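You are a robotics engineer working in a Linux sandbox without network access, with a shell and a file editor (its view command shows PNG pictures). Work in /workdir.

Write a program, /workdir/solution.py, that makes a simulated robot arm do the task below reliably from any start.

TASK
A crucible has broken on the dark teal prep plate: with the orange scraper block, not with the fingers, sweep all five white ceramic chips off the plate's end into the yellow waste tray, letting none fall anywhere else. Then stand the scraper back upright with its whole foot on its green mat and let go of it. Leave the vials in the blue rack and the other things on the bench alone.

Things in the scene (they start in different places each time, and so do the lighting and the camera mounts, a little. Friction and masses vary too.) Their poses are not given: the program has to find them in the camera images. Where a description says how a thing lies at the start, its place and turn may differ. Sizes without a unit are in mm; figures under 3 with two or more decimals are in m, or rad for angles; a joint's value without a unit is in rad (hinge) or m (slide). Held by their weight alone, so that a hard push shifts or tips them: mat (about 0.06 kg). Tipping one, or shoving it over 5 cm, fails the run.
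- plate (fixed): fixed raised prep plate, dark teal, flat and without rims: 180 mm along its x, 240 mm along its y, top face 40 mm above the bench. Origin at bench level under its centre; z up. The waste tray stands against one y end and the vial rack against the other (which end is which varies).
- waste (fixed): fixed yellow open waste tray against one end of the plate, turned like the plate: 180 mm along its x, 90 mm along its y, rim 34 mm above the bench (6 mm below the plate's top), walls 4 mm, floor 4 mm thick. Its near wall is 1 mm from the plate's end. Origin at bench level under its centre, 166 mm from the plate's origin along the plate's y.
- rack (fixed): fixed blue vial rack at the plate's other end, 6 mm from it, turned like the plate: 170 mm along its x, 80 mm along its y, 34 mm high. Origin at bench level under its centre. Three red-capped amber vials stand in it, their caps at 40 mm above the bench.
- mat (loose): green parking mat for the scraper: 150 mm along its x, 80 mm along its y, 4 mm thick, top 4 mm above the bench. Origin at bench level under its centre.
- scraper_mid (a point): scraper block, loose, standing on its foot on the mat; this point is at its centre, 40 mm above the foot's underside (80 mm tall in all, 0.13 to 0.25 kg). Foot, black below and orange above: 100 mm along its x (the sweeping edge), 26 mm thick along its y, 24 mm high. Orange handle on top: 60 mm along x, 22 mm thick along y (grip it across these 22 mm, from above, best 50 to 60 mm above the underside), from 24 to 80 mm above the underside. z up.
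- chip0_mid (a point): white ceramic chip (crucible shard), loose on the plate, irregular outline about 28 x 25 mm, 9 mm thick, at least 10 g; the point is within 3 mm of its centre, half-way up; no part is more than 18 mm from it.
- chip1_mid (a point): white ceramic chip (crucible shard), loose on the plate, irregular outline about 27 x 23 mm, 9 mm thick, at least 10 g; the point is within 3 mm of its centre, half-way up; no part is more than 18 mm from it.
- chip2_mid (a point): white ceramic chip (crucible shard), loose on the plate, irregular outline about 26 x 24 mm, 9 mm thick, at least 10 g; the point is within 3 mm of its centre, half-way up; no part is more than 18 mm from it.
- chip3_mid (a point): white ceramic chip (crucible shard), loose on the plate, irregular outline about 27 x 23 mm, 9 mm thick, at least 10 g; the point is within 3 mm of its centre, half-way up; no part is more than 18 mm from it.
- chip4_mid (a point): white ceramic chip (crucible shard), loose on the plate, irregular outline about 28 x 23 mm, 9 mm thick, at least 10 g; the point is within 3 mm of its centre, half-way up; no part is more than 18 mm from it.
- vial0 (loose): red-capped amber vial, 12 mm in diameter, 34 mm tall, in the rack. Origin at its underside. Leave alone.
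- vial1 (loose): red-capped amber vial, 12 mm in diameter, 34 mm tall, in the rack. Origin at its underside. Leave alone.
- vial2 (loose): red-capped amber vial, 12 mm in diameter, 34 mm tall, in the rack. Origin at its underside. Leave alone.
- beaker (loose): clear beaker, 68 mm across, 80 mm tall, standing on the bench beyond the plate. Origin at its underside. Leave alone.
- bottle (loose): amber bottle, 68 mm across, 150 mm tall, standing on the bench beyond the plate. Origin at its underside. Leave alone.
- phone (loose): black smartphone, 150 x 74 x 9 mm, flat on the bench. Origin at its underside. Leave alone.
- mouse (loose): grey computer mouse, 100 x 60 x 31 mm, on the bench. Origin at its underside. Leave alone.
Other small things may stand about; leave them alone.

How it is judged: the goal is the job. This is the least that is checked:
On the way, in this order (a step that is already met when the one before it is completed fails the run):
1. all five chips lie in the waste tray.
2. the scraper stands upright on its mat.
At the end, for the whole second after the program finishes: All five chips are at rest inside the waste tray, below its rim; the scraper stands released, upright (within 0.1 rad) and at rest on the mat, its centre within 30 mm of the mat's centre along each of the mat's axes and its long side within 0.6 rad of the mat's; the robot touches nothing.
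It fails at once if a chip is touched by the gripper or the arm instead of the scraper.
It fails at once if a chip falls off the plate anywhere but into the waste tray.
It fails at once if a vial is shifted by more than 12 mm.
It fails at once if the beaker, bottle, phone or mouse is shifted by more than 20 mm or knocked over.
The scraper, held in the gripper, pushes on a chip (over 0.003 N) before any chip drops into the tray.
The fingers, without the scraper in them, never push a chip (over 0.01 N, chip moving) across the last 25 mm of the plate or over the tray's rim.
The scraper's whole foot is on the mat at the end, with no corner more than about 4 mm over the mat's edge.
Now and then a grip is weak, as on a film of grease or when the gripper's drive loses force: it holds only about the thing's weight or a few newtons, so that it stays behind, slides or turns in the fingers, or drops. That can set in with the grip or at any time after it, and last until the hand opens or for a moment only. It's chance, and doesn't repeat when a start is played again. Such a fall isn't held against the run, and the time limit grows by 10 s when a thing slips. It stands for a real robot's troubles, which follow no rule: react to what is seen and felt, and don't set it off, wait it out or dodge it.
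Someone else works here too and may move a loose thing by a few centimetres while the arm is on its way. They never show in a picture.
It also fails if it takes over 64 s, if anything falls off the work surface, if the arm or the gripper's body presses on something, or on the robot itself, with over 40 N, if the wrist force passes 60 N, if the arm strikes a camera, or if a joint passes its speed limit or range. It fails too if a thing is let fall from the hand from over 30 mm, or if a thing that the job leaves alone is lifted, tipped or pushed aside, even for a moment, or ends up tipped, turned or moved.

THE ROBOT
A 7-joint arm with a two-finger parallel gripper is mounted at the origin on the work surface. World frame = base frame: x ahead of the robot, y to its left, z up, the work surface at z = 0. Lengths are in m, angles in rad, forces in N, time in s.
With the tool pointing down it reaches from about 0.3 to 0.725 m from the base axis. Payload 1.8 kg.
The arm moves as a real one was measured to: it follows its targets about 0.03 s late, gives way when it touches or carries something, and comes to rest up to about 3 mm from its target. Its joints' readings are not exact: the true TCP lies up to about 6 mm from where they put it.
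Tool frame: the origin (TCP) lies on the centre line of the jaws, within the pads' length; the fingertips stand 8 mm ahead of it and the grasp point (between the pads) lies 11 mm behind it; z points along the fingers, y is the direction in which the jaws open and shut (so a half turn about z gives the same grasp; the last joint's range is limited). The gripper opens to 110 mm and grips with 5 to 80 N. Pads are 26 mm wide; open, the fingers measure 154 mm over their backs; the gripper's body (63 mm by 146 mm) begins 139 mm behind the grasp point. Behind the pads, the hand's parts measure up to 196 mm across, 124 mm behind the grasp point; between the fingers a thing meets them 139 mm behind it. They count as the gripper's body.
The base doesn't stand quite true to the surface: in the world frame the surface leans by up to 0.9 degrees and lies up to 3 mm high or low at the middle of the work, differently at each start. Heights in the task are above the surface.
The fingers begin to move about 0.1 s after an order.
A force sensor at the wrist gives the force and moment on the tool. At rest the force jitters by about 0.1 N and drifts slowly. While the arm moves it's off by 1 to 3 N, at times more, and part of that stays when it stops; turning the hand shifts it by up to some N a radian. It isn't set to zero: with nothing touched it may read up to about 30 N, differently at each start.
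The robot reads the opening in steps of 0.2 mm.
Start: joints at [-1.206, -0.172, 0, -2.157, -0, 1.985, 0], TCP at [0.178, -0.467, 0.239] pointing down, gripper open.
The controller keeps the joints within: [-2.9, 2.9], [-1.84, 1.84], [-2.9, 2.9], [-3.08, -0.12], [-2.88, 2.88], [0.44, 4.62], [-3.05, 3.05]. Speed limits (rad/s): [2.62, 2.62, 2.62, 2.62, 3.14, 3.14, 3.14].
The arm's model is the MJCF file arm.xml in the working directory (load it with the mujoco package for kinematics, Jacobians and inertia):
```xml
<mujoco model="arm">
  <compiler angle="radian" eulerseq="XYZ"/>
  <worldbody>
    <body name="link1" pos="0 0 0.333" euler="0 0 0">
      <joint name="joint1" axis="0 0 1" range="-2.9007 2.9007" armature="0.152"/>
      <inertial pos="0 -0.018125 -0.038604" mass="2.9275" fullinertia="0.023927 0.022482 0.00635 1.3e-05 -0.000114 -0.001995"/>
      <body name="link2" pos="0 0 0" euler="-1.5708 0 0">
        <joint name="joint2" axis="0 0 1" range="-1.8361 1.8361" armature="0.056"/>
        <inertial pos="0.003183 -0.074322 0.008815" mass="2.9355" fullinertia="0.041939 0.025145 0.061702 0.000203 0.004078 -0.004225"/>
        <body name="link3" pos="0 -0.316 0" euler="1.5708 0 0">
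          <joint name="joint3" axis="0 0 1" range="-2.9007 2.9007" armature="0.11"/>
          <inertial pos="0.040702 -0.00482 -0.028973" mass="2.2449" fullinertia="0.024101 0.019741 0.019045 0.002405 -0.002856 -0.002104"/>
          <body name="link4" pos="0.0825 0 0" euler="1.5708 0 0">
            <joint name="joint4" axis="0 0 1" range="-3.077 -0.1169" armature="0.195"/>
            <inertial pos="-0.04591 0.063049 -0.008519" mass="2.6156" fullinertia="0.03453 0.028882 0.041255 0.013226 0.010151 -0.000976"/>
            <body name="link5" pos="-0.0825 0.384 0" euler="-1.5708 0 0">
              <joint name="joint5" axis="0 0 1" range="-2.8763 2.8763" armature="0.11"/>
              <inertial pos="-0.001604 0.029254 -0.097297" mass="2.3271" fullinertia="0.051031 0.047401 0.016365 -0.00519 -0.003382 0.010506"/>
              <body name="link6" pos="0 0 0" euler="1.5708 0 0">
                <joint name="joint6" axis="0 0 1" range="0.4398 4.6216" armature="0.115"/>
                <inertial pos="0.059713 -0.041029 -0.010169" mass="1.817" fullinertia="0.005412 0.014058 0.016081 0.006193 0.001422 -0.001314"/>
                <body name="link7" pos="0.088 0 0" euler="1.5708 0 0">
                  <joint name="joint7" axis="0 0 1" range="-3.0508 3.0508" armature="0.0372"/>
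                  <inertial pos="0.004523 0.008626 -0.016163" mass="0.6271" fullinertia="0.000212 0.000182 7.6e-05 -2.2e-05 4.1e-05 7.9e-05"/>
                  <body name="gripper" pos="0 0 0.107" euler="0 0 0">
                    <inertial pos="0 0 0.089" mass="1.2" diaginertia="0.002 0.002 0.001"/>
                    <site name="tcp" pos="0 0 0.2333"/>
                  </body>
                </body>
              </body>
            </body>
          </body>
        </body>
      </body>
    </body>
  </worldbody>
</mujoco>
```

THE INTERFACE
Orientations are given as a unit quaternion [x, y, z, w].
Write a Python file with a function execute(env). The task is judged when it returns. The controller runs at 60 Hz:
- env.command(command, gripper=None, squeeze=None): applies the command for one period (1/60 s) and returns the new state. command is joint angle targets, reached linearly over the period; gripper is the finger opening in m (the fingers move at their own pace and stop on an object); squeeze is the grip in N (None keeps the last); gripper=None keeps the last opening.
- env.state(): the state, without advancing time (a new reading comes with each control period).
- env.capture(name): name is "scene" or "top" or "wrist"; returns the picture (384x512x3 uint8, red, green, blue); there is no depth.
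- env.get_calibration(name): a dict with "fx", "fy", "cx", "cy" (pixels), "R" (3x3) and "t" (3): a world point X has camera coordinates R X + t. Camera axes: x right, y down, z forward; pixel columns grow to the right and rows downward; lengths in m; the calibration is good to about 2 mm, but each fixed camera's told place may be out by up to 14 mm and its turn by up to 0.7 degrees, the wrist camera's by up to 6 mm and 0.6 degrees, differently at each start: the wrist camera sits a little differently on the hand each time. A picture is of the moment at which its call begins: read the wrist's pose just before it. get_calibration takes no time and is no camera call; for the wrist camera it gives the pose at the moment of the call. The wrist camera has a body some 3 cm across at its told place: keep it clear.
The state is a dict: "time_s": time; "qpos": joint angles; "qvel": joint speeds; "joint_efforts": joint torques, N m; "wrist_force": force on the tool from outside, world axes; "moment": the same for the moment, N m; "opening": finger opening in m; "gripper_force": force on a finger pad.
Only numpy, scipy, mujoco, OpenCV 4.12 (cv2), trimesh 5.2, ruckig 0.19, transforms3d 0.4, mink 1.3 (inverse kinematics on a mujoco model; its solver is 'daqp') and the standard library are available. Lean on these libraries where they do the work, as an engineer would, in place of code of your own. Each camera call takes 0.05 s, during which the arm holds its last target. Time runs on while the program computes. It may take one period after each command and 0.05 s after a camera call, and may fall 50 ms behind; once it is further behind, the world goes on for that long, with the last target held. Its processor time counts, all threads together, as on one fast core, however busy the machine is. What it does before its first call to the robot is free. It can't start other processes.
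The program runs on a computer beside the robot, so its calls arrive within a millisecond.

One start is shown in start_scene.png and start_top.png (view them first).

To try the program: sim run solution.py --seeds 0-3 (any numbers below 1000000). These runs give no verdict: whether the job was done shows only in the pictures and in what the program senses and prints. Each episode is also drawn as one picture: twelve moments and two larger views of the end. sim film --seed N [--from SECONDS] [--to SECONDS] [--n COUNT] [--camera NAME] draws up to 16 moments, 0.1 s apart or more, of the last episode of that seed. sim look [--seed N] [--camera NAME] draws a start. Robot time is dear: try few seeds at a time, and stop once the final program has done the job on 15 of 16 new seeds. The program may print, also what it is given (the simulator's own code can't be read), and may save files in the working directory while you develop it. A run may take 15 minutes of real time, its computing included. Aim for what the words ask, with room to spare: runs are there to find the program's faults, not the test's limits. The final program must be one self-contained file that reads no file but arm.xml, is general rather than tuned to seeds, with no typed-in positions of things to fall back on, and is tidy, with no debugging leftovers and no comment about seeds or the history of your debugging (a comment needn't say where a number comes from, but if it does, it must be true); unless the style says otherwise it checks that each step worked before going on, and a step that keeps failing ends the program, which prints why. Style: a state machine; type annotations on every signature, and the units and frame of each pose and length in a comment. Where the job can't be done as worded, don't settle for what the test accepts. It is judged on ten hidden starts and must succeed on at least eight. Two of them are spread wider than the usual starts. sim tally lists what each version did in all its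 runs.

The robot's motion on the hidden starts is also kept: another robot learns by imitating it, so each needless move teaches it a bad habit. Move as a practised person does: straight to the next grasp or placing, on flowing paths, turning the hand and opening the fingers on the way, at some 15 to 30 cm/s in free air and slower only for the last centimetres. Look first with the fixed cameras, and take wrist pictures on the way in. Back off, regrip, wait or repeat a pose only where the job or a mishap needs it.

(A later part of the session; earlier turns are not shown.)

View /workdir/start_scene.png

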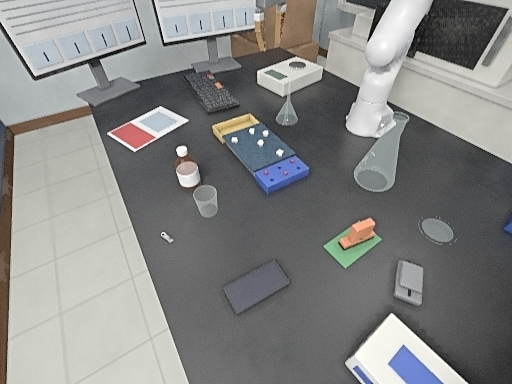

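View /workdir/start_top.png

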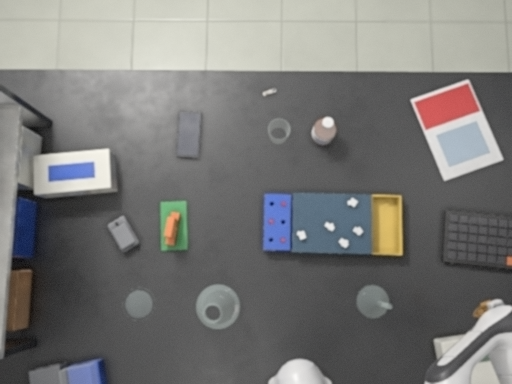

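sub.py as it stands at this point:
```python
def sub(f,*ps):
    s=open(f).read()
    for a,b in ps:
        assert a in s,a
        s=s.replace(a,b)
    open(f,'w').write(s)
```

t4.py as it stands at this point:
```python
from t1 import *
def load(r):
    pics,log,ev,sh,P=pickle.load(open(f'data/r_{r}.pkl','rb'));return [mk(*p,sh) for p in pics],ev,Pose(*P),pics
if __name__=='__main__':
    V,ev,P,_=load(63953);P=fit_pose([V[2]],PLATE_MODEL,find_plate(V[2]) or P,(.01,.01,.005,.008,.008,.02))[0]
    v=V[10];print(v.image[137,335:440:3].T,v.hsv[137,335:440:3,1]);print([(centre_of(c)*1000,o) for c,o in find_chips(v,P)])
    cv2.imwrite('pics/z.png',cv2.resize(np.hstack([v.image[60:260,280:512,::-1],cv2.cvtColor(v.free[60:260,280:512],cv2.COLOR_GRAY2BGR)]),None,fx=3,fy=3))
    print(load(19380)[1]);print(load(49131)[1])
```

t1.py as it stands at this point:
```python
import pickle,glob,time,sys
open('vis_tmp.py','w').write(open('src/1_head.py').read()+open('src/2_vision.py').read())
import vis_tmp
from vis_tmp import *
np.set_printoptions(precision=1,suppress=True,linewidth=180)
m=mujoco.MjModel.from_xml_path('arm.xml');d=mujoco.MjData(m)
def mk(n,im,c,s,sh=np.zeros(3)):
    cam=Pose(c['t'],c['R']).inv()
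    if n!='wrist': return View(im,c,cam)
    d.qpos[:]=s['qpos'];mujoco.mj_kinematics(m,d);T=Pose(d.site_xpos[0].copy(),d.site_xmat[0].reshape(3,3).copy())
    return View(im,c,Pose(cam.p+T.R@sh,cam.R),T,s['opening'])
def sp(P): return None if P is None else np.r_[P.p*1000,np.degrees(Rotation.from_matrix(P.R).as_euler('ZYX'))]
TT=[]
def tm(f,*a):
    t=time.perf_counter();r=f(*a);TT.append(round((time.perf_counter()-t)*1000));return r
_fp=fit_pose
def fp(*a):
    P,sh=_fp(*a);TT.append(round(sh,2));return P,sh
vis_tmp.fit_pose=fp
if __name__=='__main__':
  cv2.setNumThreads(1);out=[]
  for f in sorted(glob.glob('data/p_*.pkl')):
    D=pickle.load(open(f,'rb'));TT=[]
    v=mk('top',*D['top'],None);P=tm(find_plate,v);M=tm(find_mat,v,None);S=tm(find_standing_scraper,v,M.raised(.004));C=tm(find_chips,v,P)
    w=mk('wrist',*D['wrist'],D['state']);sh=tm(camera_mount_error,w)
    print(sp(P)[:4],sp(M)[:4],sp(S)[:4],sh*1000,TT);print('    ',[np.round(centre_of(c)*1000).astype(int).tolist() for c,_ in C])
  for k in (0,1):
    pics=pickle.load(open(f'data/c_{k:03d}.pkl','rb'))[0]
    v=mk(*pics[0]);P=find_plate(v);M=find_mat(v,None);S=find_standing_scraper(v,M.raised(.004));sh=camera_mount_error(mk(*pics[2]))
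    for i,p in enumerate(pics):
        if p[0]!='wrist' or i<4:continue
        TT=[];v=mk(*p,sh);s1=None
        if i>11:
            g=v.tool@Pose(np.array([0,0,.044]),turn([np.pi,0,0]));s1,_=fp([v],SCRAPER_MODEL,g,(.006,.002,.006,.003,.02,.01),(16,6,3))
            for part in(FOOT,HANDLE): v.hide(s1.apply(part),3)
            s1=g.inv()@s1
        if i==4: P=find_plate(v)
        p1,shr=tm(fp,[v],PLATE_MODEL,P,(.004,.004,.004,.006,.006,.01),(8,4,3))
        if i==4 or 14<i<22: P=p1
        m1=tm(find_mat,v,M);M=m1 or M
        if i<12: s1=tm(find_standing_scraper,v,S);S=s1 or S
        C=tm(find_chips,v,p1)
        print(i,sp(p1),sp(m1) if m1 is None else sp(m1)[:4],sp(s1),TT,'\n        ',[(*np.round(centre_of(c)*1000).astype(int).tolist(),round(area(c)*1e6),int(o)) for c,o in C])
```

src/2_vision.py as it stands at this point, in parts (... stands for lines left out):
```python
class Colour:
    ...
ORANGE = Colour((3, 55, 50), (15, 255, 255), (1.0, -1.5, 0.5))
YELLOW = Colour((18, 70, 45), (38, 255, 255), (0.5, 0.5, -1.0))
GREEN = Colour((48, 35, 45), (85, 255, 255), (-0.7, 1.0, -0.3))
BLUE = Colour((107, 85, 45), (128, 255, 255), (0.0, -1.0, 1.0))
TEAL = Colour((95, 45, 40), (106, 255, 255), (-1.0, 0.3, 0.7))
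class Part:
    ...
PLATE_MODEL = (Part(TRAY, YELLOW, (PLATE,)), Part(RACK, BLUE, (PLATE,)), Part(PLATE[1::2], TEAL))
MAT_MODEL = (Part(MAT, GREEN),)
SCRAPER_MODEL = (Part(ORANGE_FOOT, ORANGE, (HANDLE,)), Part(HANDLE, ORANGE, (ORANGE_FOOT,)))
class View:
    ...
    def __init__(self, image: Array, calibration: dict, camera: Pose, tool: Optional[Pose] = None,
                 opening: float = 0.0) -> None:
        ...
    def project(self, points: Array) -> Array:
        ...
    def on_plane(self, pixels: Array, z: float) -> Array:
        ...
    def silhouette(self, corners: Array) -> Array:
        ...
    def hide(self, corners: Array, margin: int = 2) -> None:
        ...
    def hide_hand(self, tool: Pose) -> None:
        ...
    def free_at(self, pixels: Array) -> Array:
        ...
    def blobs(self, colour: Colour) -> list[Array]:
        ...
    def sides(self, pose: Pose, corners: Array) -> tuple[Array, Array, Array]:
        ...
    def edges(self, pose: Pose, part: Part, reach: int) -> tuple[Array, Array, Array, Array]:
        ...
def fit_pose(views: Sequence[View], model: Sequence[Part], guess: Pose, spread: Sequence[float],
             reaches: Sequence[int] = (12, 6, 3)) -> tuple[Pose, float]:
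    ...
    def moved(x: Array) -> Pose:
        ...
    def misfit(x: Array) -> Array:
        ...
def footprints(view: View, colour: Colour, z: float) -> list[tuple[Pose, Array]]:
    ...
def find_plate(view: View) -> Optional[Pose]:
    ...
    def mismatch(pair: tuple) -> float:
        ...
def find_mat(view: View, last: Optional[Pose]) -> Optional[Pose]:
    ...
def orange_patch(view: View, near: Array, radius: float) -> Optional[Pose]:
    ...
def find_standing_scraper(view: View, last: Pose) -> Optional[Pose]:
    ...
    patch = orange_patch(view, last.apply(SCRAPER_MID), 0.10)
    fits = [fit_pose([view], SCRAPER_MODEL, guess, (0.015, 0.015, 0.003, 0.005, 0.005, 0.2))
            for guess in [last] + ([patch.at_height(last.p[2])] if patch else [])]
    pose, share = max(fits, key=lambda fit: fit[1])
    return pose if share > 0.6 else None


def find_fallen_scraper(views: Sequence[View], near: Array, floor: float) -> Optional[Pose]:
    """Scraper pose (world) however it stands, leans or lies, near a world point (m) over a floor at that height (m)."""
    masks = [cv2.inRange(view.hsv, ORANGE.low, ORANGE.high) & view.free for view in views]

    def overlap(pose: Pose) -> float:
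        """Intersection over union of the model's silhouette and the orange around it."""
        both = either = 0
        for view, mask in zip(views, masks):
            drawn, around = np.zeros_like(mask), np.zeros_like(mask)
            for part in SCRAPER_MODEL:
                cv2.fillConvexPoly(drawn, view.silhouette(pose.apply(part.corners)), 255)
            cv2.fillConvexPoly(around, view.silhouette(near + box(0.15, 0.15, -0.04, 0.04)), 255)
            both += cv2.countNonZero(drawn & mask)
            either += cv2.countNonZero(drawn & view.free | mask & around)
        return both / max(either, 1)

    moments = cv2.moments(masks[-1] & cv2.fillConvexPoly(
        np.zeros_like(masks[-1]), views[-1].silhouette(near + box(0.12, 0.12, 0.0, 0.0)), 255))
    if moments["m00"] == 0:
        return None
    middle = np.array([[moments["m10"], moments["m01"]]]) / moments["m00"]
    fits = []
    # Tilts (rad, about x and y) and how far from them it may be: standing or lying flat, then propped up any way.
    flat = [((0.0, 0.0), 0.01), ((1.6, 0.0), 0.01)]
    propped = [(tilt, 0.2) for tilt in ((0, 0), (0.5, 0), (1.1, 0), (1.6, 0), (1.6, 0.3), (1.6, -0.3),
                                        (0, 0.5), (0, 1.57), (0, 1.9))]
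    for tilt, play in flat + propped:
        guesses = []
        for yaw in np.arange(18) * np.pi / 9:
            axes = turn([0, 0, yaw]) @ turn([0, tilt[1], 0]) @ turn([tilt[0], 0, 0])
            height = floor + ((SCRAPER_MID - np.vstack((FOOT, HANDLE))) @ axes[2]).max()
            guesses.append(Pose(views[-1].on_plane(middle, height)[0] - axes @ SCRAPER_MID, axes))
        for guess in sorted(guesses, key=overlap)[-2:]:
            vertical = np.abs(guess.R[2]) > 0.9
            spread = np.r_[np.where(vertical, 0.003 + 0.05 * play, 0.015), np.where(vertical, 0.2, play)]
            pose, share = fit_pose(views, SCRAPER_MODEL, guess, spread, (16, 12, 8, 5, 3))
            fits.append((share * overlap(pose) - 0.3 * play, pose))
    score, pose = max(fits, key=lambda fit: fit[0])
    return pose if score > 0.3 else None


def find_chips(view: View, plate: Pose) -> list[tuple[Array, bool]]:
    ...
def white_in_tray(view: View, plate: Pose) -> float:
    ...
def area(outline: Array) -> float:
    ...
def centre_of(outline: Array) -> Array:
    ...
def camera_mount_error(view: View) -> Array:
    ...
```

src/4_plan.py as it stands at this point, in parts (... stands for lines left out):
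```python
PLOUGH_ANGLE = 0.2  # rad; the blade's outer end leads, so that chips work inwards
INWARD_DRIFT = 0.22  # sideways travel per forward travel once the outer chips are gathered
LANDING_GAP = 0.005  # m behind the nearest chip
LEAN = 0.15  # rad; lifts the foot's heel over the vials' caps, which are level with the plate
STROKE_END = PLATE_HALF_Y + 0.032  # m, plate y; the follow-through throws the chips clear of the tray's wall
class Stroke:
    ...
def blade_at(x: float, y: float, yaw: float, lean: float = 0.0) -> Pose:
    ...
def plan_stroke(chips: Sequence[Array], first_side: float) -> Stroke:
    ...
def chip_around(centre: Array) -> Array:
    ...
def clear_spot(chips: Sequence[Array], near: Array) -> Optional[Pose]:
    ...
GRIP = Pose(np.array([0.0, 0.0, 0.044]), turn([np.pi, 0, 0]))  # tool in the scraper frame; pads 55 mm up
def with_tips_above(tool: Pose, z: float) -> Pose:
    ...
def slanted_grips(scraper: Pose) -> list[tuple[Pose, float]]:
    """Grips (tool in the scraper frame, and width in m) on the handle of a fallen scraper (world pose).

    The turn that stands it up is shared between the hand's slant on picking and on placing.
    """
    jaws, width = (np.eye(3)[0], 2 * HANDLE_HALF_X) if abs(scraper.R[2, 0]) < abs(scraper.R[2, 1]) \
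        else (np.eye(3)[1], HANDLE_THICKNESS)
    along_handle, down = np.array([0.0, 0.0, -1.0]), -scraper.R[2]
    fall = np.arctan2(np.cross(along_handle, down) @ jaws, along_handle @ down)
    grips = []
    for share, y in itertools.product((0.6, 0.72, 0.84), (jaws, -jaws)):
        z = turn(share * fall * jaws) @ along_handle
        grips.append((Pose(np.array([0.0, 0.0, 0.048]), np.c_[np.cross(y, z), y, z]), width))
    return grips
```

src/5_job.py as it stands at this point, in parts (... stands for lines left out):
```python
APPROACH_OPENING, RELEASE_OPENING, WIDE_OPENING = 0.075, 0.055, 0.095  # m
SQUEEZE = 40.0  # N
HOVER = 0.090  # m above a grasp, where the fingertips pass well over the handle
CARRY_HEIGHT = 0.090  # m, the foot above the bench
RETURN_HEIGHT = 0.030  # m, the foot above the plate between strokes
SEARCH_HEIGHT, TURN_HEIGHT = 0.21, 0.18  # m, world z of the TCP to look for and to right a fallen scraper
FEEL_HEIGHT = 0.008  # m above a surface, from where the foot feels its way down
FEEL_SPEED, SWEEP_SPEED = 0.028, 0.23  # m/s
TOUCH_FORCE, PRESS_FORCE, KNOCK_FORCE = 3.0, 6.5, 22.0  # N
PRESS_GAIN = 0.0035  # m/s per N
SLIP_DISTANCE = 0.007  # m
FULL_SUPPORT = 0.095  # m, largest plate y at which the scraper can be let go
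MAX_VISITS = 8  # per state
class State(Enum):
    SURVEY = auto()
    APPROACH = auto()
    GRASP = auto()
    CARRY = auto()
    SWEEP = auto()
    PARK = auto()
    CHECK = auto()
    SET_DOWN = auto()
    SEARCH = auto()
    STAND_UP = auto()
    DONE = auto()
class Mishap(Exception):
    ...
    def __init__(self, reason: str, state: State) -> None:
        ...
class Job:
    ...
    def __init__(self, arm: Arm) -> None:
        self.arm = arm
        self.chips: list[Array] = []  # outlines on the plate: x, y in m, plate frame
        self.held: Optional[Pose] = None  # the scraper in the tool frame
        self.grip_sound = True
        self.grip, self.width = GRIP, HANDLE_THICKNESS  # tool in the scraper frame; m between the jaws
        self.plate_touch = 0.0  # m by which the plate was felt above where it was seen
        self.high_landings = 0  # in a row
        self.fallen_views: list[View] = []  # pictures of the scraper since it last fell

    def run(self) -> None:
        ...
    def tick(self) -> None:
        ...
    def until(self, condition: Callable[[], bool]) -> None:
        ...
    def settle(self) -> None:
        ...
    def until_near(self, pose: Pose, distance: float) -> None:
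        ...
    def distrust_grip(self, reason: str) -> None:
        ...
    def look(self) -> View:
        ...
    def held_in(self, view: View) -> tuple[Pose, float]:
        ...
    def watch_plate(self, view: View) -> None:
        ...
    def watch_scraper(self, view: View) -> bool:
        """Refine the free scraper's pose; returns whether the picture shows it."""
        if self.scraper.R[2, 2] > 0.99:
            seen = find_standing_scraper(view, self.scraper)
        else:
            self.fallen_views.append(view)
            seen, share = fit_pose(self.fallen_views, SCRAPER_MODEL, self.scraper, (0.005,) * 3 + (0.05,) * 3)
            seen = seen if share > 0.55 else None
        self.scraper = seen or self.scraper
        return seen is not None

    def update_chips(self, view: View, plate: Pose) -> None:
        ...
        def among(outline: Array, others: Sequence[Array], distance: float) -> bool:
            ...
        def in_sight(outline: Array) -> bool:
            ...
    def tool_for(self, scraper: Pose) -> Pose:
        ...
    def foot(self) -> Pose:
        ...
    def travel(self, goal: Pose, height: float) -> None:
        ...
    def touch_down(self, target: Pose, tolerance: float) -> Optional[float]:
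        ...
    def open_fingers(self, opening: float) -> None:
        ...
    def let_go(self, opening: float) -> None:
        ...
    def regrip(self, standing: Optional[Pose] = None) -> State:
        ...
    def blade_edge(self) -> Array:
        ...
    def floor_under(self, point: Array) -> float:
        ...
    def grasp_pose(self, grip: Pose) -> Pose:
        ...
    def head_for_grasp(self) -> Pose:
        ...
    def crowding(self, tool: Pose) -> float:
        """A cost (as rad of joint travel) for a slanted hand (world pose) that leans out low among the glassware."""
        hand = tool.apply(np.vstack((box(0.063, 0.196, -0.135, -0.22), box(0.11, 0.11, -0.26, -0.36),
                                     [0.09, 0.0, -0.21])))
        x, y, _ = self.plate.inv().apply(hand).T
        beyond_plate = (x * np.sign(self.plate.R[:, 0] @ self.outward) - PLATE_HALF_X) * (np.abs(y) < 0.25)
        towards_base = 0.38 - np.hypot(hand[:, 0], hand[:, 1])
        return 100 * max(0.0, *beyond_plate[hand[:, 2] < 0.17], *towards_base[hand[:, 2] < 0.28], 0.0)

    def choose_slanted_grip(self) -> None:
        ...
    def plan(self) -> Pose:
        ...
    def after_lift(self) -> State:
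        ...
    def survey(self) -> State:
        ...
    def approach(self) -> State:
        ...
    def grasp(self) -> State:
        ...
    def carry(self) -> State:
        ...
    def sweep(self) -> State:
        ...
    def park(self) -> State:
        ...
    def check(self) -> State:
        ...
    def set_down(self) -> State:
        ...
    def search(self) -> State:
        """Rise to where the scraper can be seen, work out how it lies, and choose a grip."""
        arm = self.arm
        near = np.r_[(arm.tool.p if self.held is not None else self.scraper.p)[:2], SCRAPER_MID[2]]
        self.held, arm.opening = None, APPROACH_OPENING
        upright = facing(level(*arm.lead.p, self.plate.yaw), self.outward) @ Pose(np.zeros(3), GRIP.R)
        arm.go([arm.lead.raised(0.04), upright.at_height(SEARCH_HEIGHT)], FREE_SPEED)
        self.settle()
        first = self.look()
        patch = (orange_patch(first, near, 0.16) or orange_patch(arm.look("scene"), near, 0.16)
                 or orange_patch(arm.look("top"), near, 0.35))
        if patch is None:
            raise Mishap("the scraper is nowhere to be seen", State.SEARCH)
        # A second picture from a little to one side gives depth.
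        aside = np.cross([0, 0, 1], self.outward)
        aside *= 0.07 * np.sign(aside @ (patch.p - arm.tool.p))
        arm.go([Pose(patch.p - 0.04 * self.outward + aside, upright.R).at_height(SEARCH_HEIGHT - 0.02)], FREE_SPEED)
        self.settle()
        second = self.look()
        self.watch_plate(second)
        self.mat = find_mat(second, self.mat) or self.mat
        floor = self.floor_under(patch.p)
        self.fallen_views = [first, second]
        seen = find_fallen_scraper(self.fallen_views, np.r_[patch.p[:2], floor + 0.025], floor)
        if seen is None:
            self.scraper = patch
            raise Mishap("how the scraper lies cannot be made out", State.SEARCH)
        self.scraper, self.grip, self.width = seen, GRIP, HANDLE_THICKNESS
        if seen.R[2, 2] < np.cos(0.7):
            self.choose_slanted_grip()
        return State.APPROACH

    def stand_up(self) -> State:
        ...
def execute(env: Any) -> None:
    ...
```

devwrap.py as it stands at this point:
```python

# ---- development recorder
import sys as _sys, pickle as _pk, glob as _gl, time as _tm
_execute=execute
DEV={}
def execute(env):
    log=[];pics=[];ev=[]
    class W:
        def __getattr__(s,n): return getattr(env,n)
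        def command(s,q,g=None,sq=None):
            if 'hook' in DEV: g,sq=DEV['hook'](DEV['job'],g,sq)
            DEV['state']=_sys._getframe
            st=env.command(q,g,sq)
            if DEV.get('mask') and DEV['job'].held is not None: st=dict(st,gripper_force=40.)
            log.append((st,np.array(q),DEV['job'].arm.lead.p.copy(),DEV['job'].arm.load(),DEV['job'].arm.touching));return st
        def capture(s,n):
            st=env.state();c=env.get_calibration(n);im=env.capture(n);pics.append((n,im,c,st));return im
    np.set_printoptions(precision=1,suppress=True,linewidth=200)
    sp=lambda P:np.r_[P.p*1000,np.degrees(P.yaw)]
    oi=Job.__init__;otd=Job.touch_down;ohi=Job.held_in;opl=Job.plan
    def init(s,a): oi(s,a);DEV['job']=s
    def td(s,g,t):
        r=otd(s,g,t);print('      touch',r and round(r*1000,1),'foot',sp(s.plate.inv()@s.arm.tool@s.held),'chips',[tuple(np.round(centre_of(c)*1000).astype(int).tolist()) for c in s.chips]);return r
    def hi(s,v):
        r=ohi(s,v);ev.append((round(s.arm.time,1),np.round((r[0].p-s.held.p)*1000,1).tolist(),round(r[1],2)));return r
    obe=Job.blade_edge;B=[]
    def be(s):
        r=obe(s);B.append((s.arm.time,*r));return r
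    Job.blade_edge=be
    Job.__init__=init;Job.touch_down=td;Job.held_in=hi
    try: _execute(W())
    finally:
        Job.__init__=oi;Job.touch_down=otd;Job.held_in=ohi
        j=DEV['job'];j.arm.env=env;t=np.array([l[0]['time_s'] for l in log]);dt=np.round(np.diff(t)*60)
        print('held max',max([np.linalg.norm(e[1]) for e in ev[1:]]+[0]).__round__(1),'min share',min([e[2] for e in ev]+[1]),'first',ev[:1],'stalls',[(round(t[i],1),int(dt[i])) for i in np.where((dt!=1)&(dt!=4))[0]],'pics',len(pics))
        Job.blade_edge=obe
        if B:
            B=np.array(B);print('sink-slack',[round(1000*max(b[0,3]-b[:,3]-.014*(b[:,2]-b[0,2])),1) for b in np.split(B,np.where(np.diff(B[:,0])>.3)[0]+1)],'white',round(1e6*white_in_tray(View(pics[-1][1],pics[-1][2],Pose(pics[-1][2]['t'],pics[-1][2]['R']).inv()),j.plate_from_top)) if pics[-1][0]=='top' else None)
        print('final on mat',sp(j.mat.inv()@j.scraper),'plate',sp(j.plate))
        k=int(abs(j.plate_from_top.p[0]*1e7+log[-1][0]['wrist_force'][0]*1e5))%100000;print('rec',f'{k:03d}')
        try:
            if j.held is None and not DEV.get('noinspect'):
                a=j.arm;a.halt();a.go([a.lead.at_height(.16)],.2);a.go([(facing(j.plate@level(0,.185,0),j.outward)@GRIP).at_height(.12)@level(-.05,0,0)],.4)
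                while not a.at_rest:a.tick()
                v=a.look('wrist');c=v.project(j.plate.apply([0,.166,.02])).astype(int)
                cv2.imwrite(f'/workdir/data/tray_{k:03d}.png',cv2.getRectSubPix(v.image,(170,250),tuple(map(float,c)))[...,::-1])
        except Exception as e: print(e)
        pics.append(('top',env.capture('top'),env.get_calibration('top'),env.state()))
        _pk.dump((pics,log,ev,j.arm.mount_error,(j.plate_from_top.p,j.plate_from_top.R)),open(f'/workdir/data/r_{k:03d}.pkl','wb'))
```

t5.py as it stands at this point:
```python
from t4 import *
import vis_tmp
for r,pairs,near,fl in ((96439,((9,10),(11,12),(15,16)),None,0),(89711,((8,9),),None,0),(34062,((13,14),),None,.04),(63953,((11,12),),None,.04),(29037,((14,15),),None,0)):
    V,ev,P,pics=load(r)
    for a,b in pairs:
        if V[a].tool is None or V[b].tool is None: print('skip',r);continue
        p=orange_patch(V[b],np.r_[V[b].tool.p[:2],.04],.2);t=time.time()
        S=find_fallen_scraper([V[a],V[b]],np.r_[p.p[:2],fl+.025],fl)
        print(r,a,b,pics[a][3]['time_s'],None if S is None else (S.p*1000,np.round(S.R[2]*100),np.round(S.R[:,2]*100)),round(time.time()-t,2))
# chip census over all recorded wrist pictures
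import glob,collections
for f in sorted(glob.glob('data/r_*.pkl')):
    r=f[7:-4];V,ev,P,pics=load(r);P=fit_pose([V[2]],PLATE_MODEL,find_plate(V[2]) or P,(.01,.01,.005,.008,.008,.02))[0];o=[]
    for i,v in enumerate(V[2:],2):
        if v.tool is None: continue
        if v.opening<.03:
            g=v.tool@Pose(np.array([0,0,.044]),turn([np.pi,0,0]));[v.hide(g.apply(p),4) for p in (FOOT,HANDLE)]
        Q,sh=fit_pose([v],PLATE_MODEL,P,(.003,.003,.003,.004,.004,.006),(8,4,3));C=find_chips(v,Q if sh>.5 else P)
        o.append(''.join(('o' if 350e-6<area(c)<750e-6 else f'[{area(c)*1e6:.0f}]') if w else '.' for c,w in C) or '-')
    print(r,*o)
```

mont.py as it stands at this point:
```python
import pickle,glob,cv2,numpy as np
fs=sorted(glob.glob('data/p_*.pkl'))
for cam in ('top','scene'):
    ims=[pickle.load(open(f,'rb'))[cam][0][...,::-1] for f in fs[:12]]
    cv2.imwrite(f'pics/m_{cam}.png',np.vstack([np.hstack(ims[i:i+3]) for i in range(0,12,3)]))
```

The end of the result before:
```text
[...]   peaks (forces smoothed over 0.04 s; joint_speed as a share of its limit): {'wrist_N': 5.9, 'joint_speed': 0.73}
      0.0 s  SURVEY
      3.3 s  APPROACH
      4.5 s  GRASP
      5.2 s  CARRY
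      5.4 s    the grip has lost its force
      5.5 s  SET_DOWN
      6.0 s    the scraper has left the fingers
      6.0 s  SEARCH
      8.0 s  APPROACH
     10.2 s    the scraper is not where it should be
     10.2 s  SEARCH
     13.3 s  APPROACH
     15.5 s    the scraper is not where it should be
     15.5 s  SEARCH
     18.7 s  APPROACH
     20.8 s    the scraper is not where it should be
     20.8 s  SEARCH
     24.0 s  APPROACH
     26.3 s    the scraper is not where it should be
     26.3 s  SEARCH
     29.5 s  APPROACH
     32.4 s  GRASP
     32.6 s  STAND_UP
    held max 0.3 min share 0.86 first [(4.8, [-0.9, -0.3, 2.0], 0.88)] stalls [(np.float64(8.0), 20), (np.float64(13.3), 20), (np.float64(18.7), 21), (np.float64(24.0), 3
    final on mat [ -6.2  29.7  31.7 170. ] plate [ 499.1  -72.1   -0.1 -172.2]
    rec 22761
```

```bash
cd /workdir; python rep.py 22761 5.3 40; cp pics/rec.png pics/rec_e.png; python rep.py 85387 6.5 20.5; ls pics | grep _26
```

View /workdir/pics/rec_e.png

View /workdir/pics/rec.png

View /workdir/pics/trays.png

```text
film_26_10.png
film_26_9.png
film_39_26.png
Traceback (most recent call last):
  File "/workdir/rep.py", line 4, in <module>
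    pics,log,ev,*_=pickle.load(open(f'data/r_{sys.argv[1]}.pkl','rb'))
                               ~~~~^^^^^^^^^^^^^^^^^^^^^^^^^^^^^^^^^^
FileNotFoundError: [Errno 2] No such file or directory: 'data/r_22761.pkl'
```

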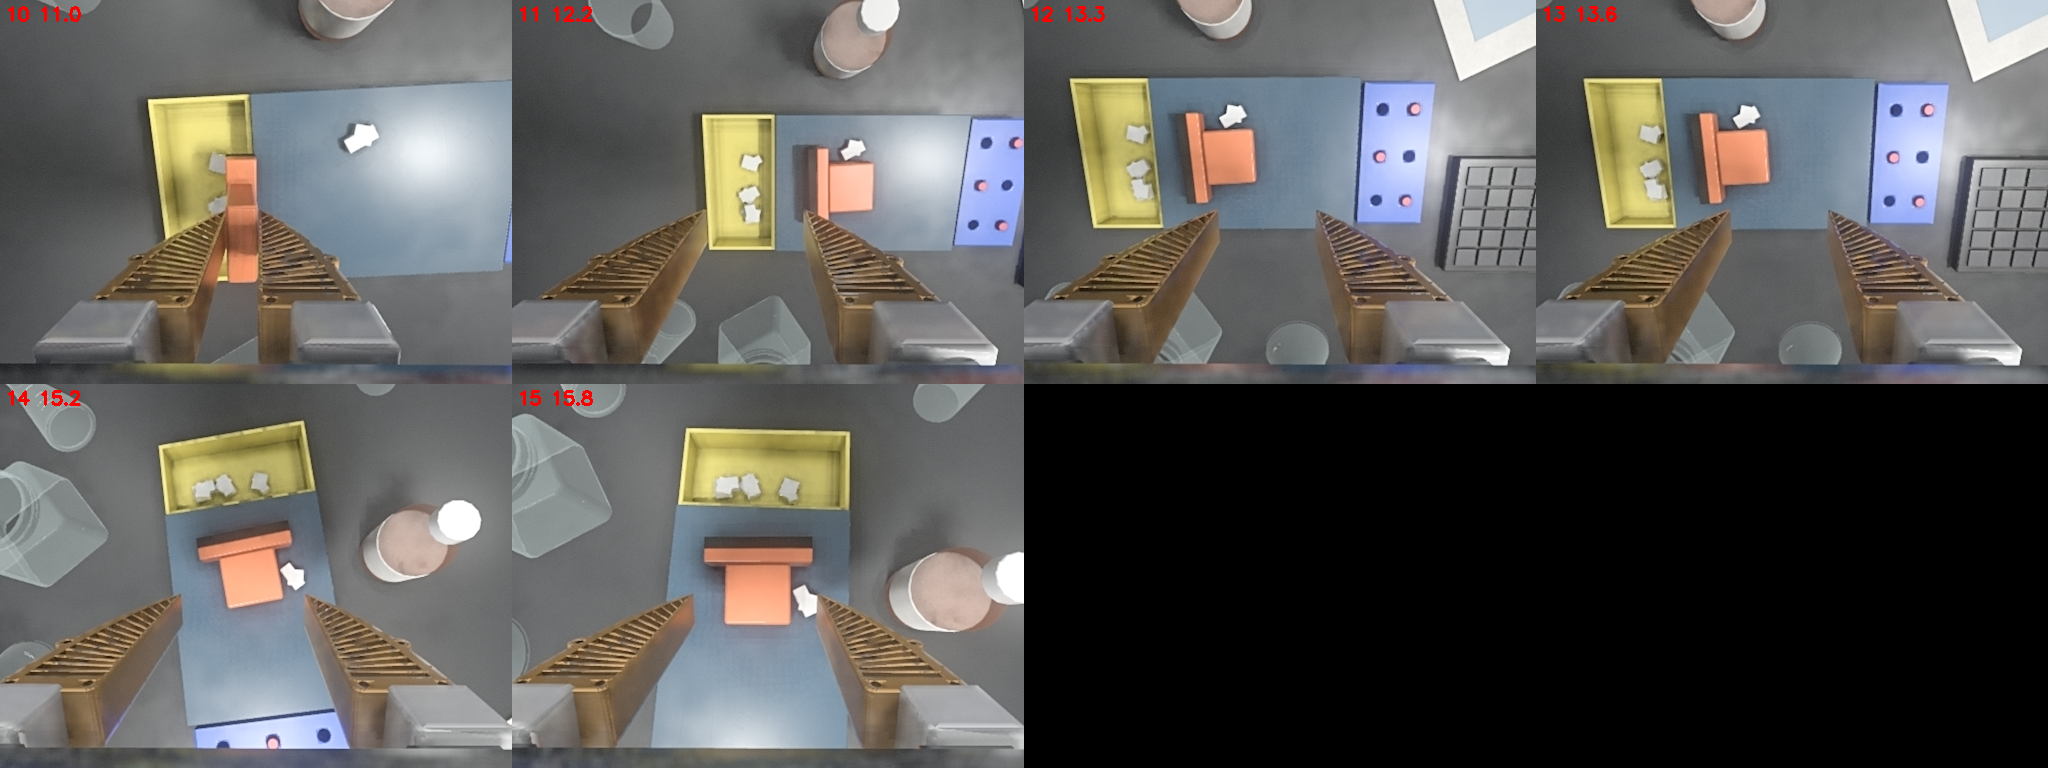

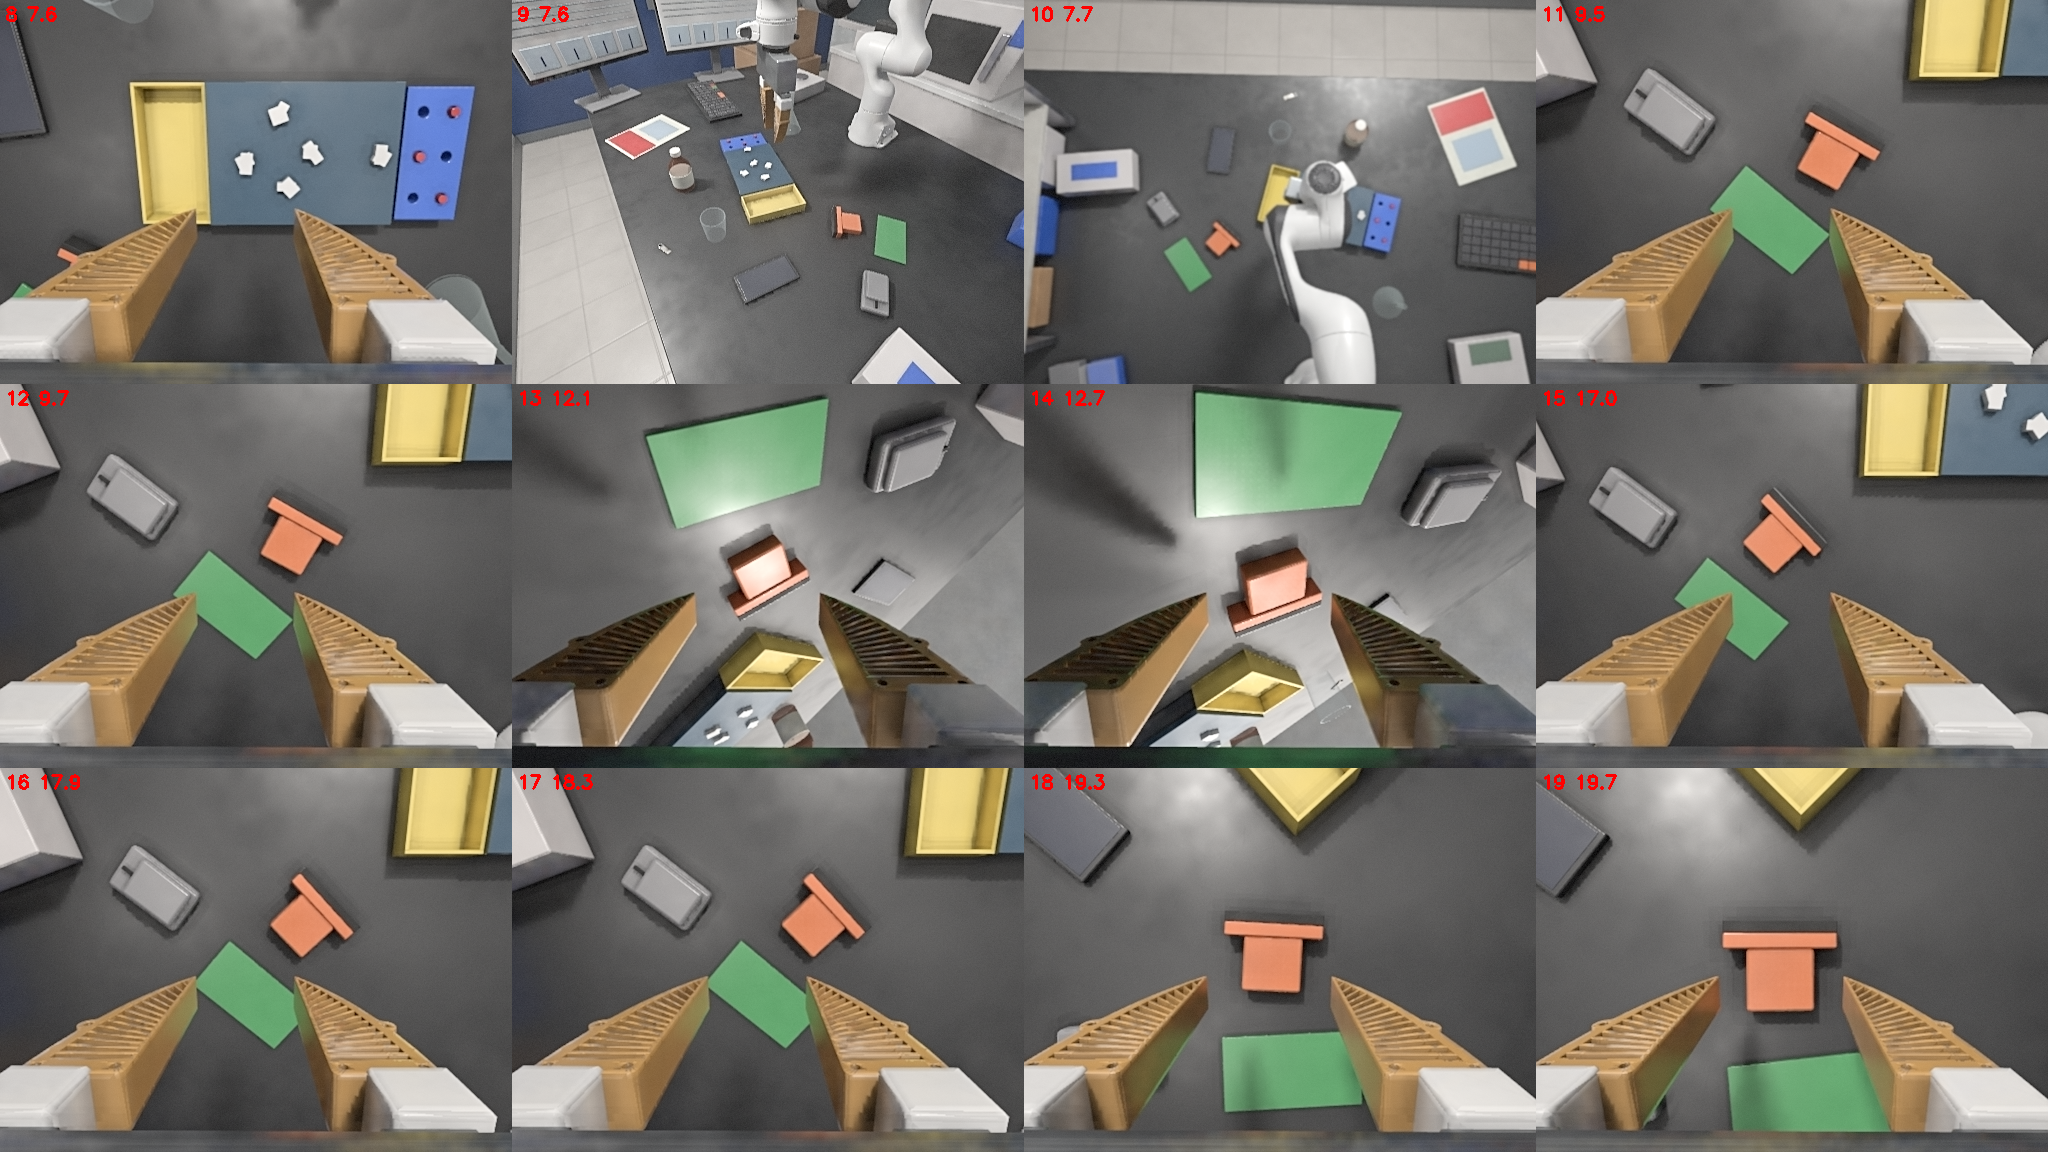

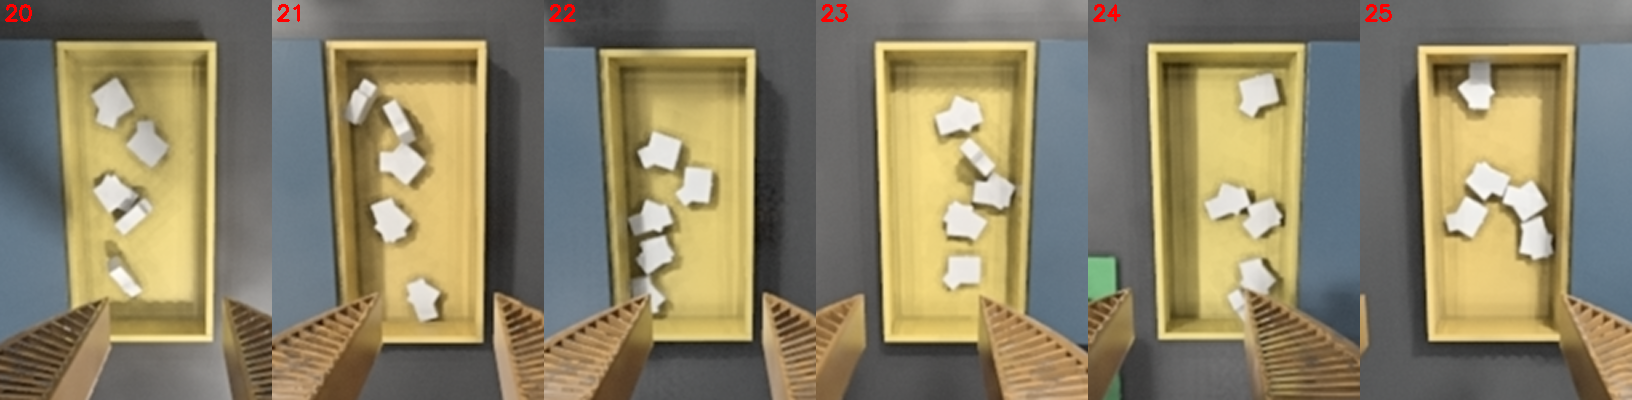

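View /workdir/pics/film_39_26.png

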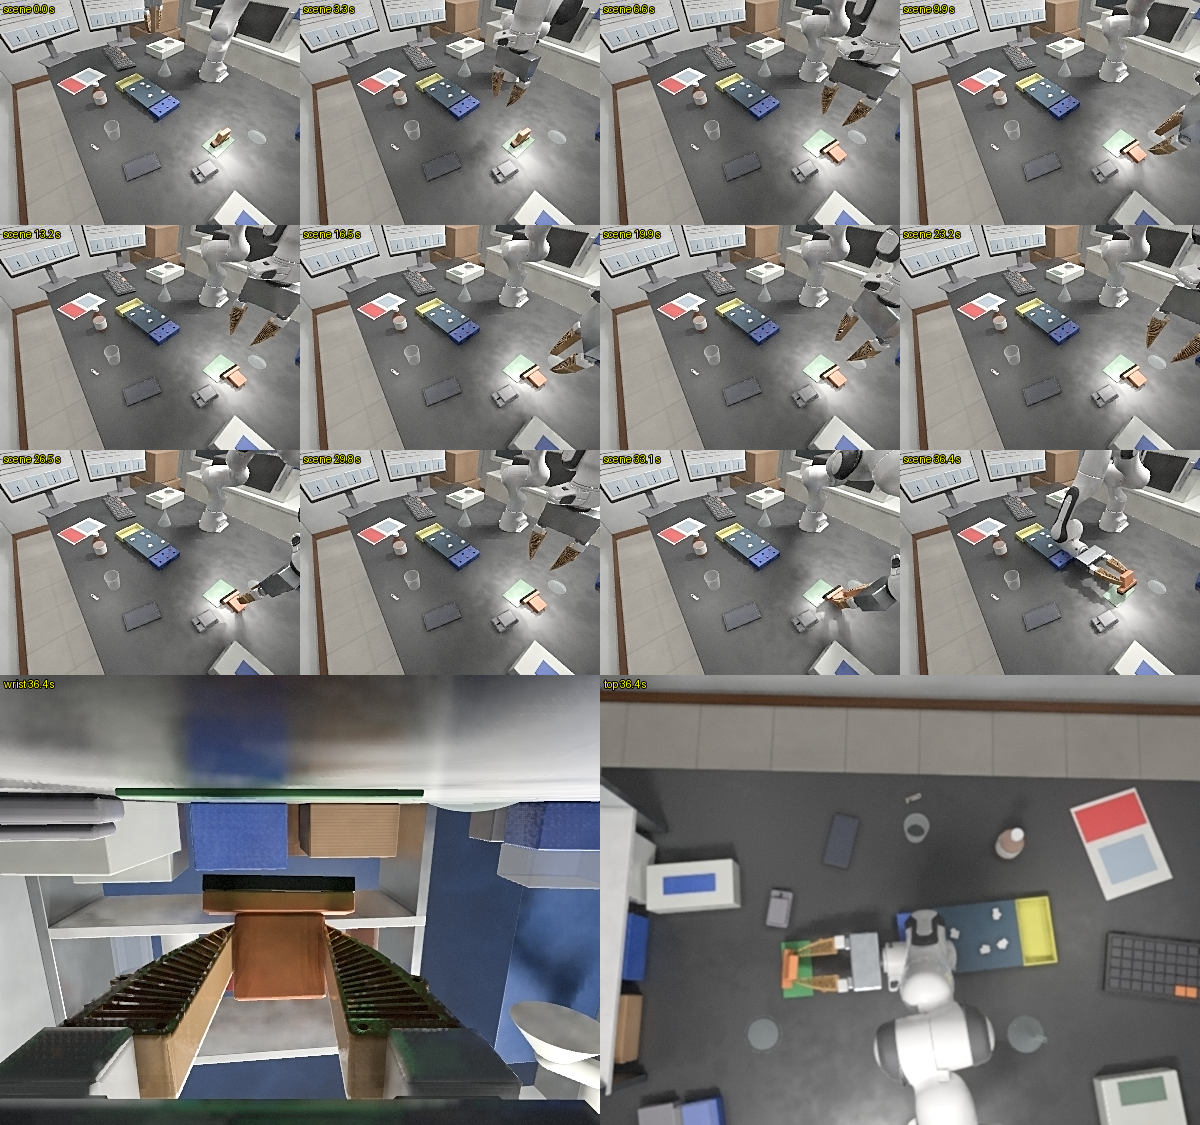

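```bash
cd /workdir; python - <<'E'
from sub import sub
sub('src/2_vision.py',
('''def find_fallen_scraper(views: Sequence[View], near: Array, floor: float) -> Optional[Pose]:
    """Scraper pose (world) however it stands, leans or lies, near a world point (m) over a floor at that height (m)."""
''','''def resting_spread(pose: Pose, play: float) -> Array:
    """Spread for fit_pose of a thing (world pose) that may slide and turn on its floor, and tilt by play (rad)."""
    vertical = np.abs(pose.R[2]) > 0.9
    return np.r_[np.where(vertical, 0.002 + 0.05 * play, 0.012), np.where(vertical, 0.2, play)]


def find_fallen_scraper(views: Sequence[View], near: Array, floor: float, props_near: bool) -> Optional[Pose]:
    """Scraper pose (world) however it stands, leans or lies, near a world point (m) over a floor at that height (m).

    props_near: whether anything is known to be there for it to lean on.
    """
'''),
('''            vertical = np.abs(guess.R[2]) > 0.9
            spread = np.r_[np.where(vertical, 0.003 + 0.05 * play, 0.015), np.where(vertical, 0.2, play)]
            pose, share = fit_pose(views, SCRAPER_MODEL, guess, spread, (16, 12, 8, 5, 3))
            fits.append((share * overlap(pose) - 0.3 * play, pose))
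''','''            pose, share = fit_pose(views, SCRAPER_MODEL, guess, resting_spread(guess, play), (16, 12, 8, 5, 3))
            fits.append(((share + overlap(pose)) / 2 - play * (0.3 if props_near else 1.0), pose))
'''),
("((1.6, 0.0), 0.01)]","((1.6, 0.0), 0.01), ((0.0, 1.9), 0.05)]"),("(0, 0.5), (0, 1.57), (0, 1.9))]","(0, 0.5), (0, 1.57))]"),
("standing or lying flat, then","resting on its foot, side or end, then"),
("return pose if score > 0.3 else None","return pose if score > 0.45 else None"))
sub('src/4_plan.py',
('''    for share, y in itertools.product((0.6, 0.72, 0.84), (jaws, -jaws)):
        z = turn(share * fall * jaws) @ along_handle
''','''    for placing_slant, y in itertools.product((0.9, 1.1), (jaws, -jaws)):  # rad from the vertical
        z = turn(np.clip(fall, -placing_slant, placing_slant) * jaws) @ along_handle
'''))
sub('src/5_job.py',
('''            self.fallen_views.append(view)
            seen, share = fit_pose(self.fallen_views, SCRAPER_MODEL, self.scraper, (0.005,) * 3 + (0.05,) * 3)
            seen = seen if share > 0.55 else None
''','''            seen, share = fit_pose([view], SCRAPER_MODEL, self.scraper, resting_spread(self.scraper, 0.02))
            seen = seen if share > 0.45 else None
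'''),
("        self.fallen_views: list[View] = []  # pictures of the scraper since it last fell\n",""),
('''        return 100 * max(0.0, *beyond_plate[hand[:, 2] < 0.17], *towards_base[hand[:, 2] < 0.28], 0.0)
''','''        if hand[:, 2].min() < PLATE_TOP + 0.02:
            return np.inf
        return 100 * np.r_[0.0, beyond_plate[hand[:, 2] < 0.17], towards_base[hand[:, 2] < 0.28]].max()
'''),
("that leans out low among the glassware","that leans out low or among the glassware"))
s=open('src/5_job.py').read()
a=s.index('        first = self.look()');b=s.index('        if seen is None:\n            self.scraper = patch')
s=s[:a]+'''        views = [self.look()]
        patch = orange_patch(views[0], near, 0.16)
        if patch is None:
            views = []
            patch = orange_patch(arm.look("scene"), near, 0.25) or orange_patch(arm.look("top"), near, 0.4)
        if patch is None:
            raise Mishap("the scraper is nowhere to be seen", State.SEARCH)
        # Two pictures from different sides give depth.
        aside = np.cross([0, 0, 1], self.outward)
        aside *= 0.07 * np.sign(aside @ (patch.p - arm.tool.p))
        for side in (-1, 1)[len(views):]:
            vantage = Pose(patch.p - 0.04 * self.outward + side * aside, upright.R)
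            arm.go([vantage.at_height(SEARCH_HEIGHT)], FREE_SPEED)
            self.until(lambda: not arm.waypoints) if side < 0 else self.settle()
            views.append(self.look())
            patch = orange_patch(views[-1], patch.p, 0.08) or patch
        self.watch_plate(views[-1])
        self.mat = find_mat(views[-1], self.mat) or self.mat
        floor = self.floor_under(patch.p)
        props_near = (np.abs(self.plate.inv().apply(patch.p)[:2]) < TRAY[-1, :2] + 0.06).all()
        seen = find_fallen_scraper(views, np.r_[patch.p[:2], floor + 0.025], floor, props_near)
'''+s[b:]
s=s.replace("            self.until(lambda: not arm.waypoints) if side < 0 else self.settle()\n","            self.until_near(vantage, 0.01)\n")
open('src/5_job.py','w').write(s)
sub('devwrap.py',("        try:\n            if j.held is None","        _pk.dump((pics,log,ev,j.arm.mount_error,(j.plate_from_top.p,j.plate_from_top.R)),open(f'/workdir/data/r_{k:03d}.pkl','wb'))\n        try:\n            if j.held is None"))
s=open('devwrap.py').read();open('devwrap.py','w').write(s[:s.index("        pics.append(('top'")])
E
cat > t5.py <<'E'
from t4 import *
import glob
for r,t0,fl,pr in ((96439,6.5,0,1),(96439,8.5,0,1),(96439,15.5,0,1),(89711,6.2,0,1),(34062,10.9,.04,1),(63953,12,.04,1),(29037,10.8,0,1),(81603,7.5,0,0),(85387,16.5,0,0),(88405,12.5,0,1),(46631,13.3,0,1)):
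    V,ev,P,pics=load(r);a,b=[i for i,p in enumerate(pics) if p[0]=='wrist' and p[3]['time_s']>t0][:2]
    p=orange_patch(V[b],np.r_[V[b].tool.p[:2],.04],.2);t=time.time()
    S=find_fallen_scraper([V[a],V[b]],np.r_[p.p[:2],fl+.025],fl,pr)
    print(r,a,b,None if S is None else (S.p*1000,np.round(S.R[2]*100)),round(time.time()-t,2),end=' ')
    if S and S.R[2,2]<.9:
      for v in V[b+1:b+4]:
        S,sh=fit_pose([v],SCRAPER_MODEL,S,resting_spread(S,.02));print(round(sh,2),end=' ')
    print()
# orange patches other than the scraper
import collections;n=collections.Counter()
for f in sorted(glob.glob('data/r_*.pkl')):
    V,ev,P,pics=load(f[7:-4])
    for v,p in zip(V,pics):
        for q,s in footprints(v,ORANGE,.04):
            if s[0]>.04 and q.p[0]>.7 and q.p[1]<0: n[p[0]]+=1; last=(f,p[3]['time_s'],q.p,s)
for f in sorted(glob.glob('data/p_*.pkl')):
    v=mk('scene',*pickle.load(open(f,'rb'))['scene'],None);print([(np.round(q.p[:2],2).tolist(),np.round(s*1000).tolist()) for q,s in footprints(v,ORANGE,.04) if s[0]>.04])
print(n)
E
python t5.py
```

```text
96439 9 10 (array([453.4, 162.6,  17.6]), array([-7., 99., 15.])) 0.29 0.96 0.77 0.77 
96439 11 12 (array([455.2, 164.2,  26.6]), array([43., 90., -9.])) 0.4 0.9 0.83 0.95 
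96439 15 16 (array([454.6, 163.4,  22.1]), array([35., 93., -7.])) 0.29 0.88 0.78 0.8 
89711 8 9 (array([398.5, 172.4,  15. ]), array([  0., 100.,  -3.])) 0.31 1.0 0.95 0.91 
34062 13 14 (array([ 569.4, -304.3,   51.4]), array([  0., 100.,  -3.])) 0.29 0.99 0.85 0.81 
63953 11 12 (array([ 559.7, -111. ,   56.6]), array([ -0., 100.,  -3.])) 0.3 1.0 0.82 0.74 
29037 13 14 (array([601.6, 231.1,  14.1]), array([  1., 100.,  -3.])) 0.29 0.97 0.92 0.83 
81603 9 10 (array([489.2, 202.2,   5.9]), array([-2., 72., 69.])) 0.28 1.0 1.0 0.99 
85387 15 16 (array([455.5, 280.8,  13.7]), array([  1., 100.,  -3.])) 0.29 1.0 1.0 0.99 
88405 15 17 (array([577.2,  95.7,   5.4]), array([ -0.,  -1., 100.])) 0.29 
46631 13 14 (array([585. ,  36.4,  18.6]), array([-15.,  78.,  60.])) 0.29 1.0 1.0 1.0 
[([0.44, 0.39], [135.0, 55.0]), ([0.77, -0.26], [63.0, 59.0])]
[([0.42, 0.3], [124.0, 77.0]), ([0.74, -0.28], [67.0, 64.0])]
[([0.52, 0.35], [116.0, 64.0]), ([0.76, -0.27], [64.0, 59.0])]
[([0.45, 0.39], [138.0, 26.0]), ([0.75, -0.26], [49.0, 38.0])]
[([0.51, 0.33], [127.0, 43.0]), ([0.73, -0.23], [65.0, 51.0])]
[([0.51, 0.31], [135.0, 36.0]), ([0.79, -0.25], [56.0, 46.0])]
[([0.4, 0.34], [124.0, 51.0]), ([0.76, -0.28], [67.0, 56.0])]
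[([0.58, 0.34], [118.0, 53.0]), ([0.77, -0.2], [62.0, 46.0])]
[([0.36, 0.33], [151.0, 53.0]), ([0.74, -0.23], [55.0, 41.0])]
[([0.56, 0.31], [128.0, 43.0]), ([0.76, -0.26], [63.0, 61.0])]
[([0.38, 0.28], [155.0, 33.0]), ([0.77, -0.31], [57.0, 54.0])]
[([0.48, 0.35], [107.0, 33.0]), ([0.77, -0.28], [65.0, 62.0])]
Counter({'wrist': 34, 'top': 17, 'scene': 2})
```

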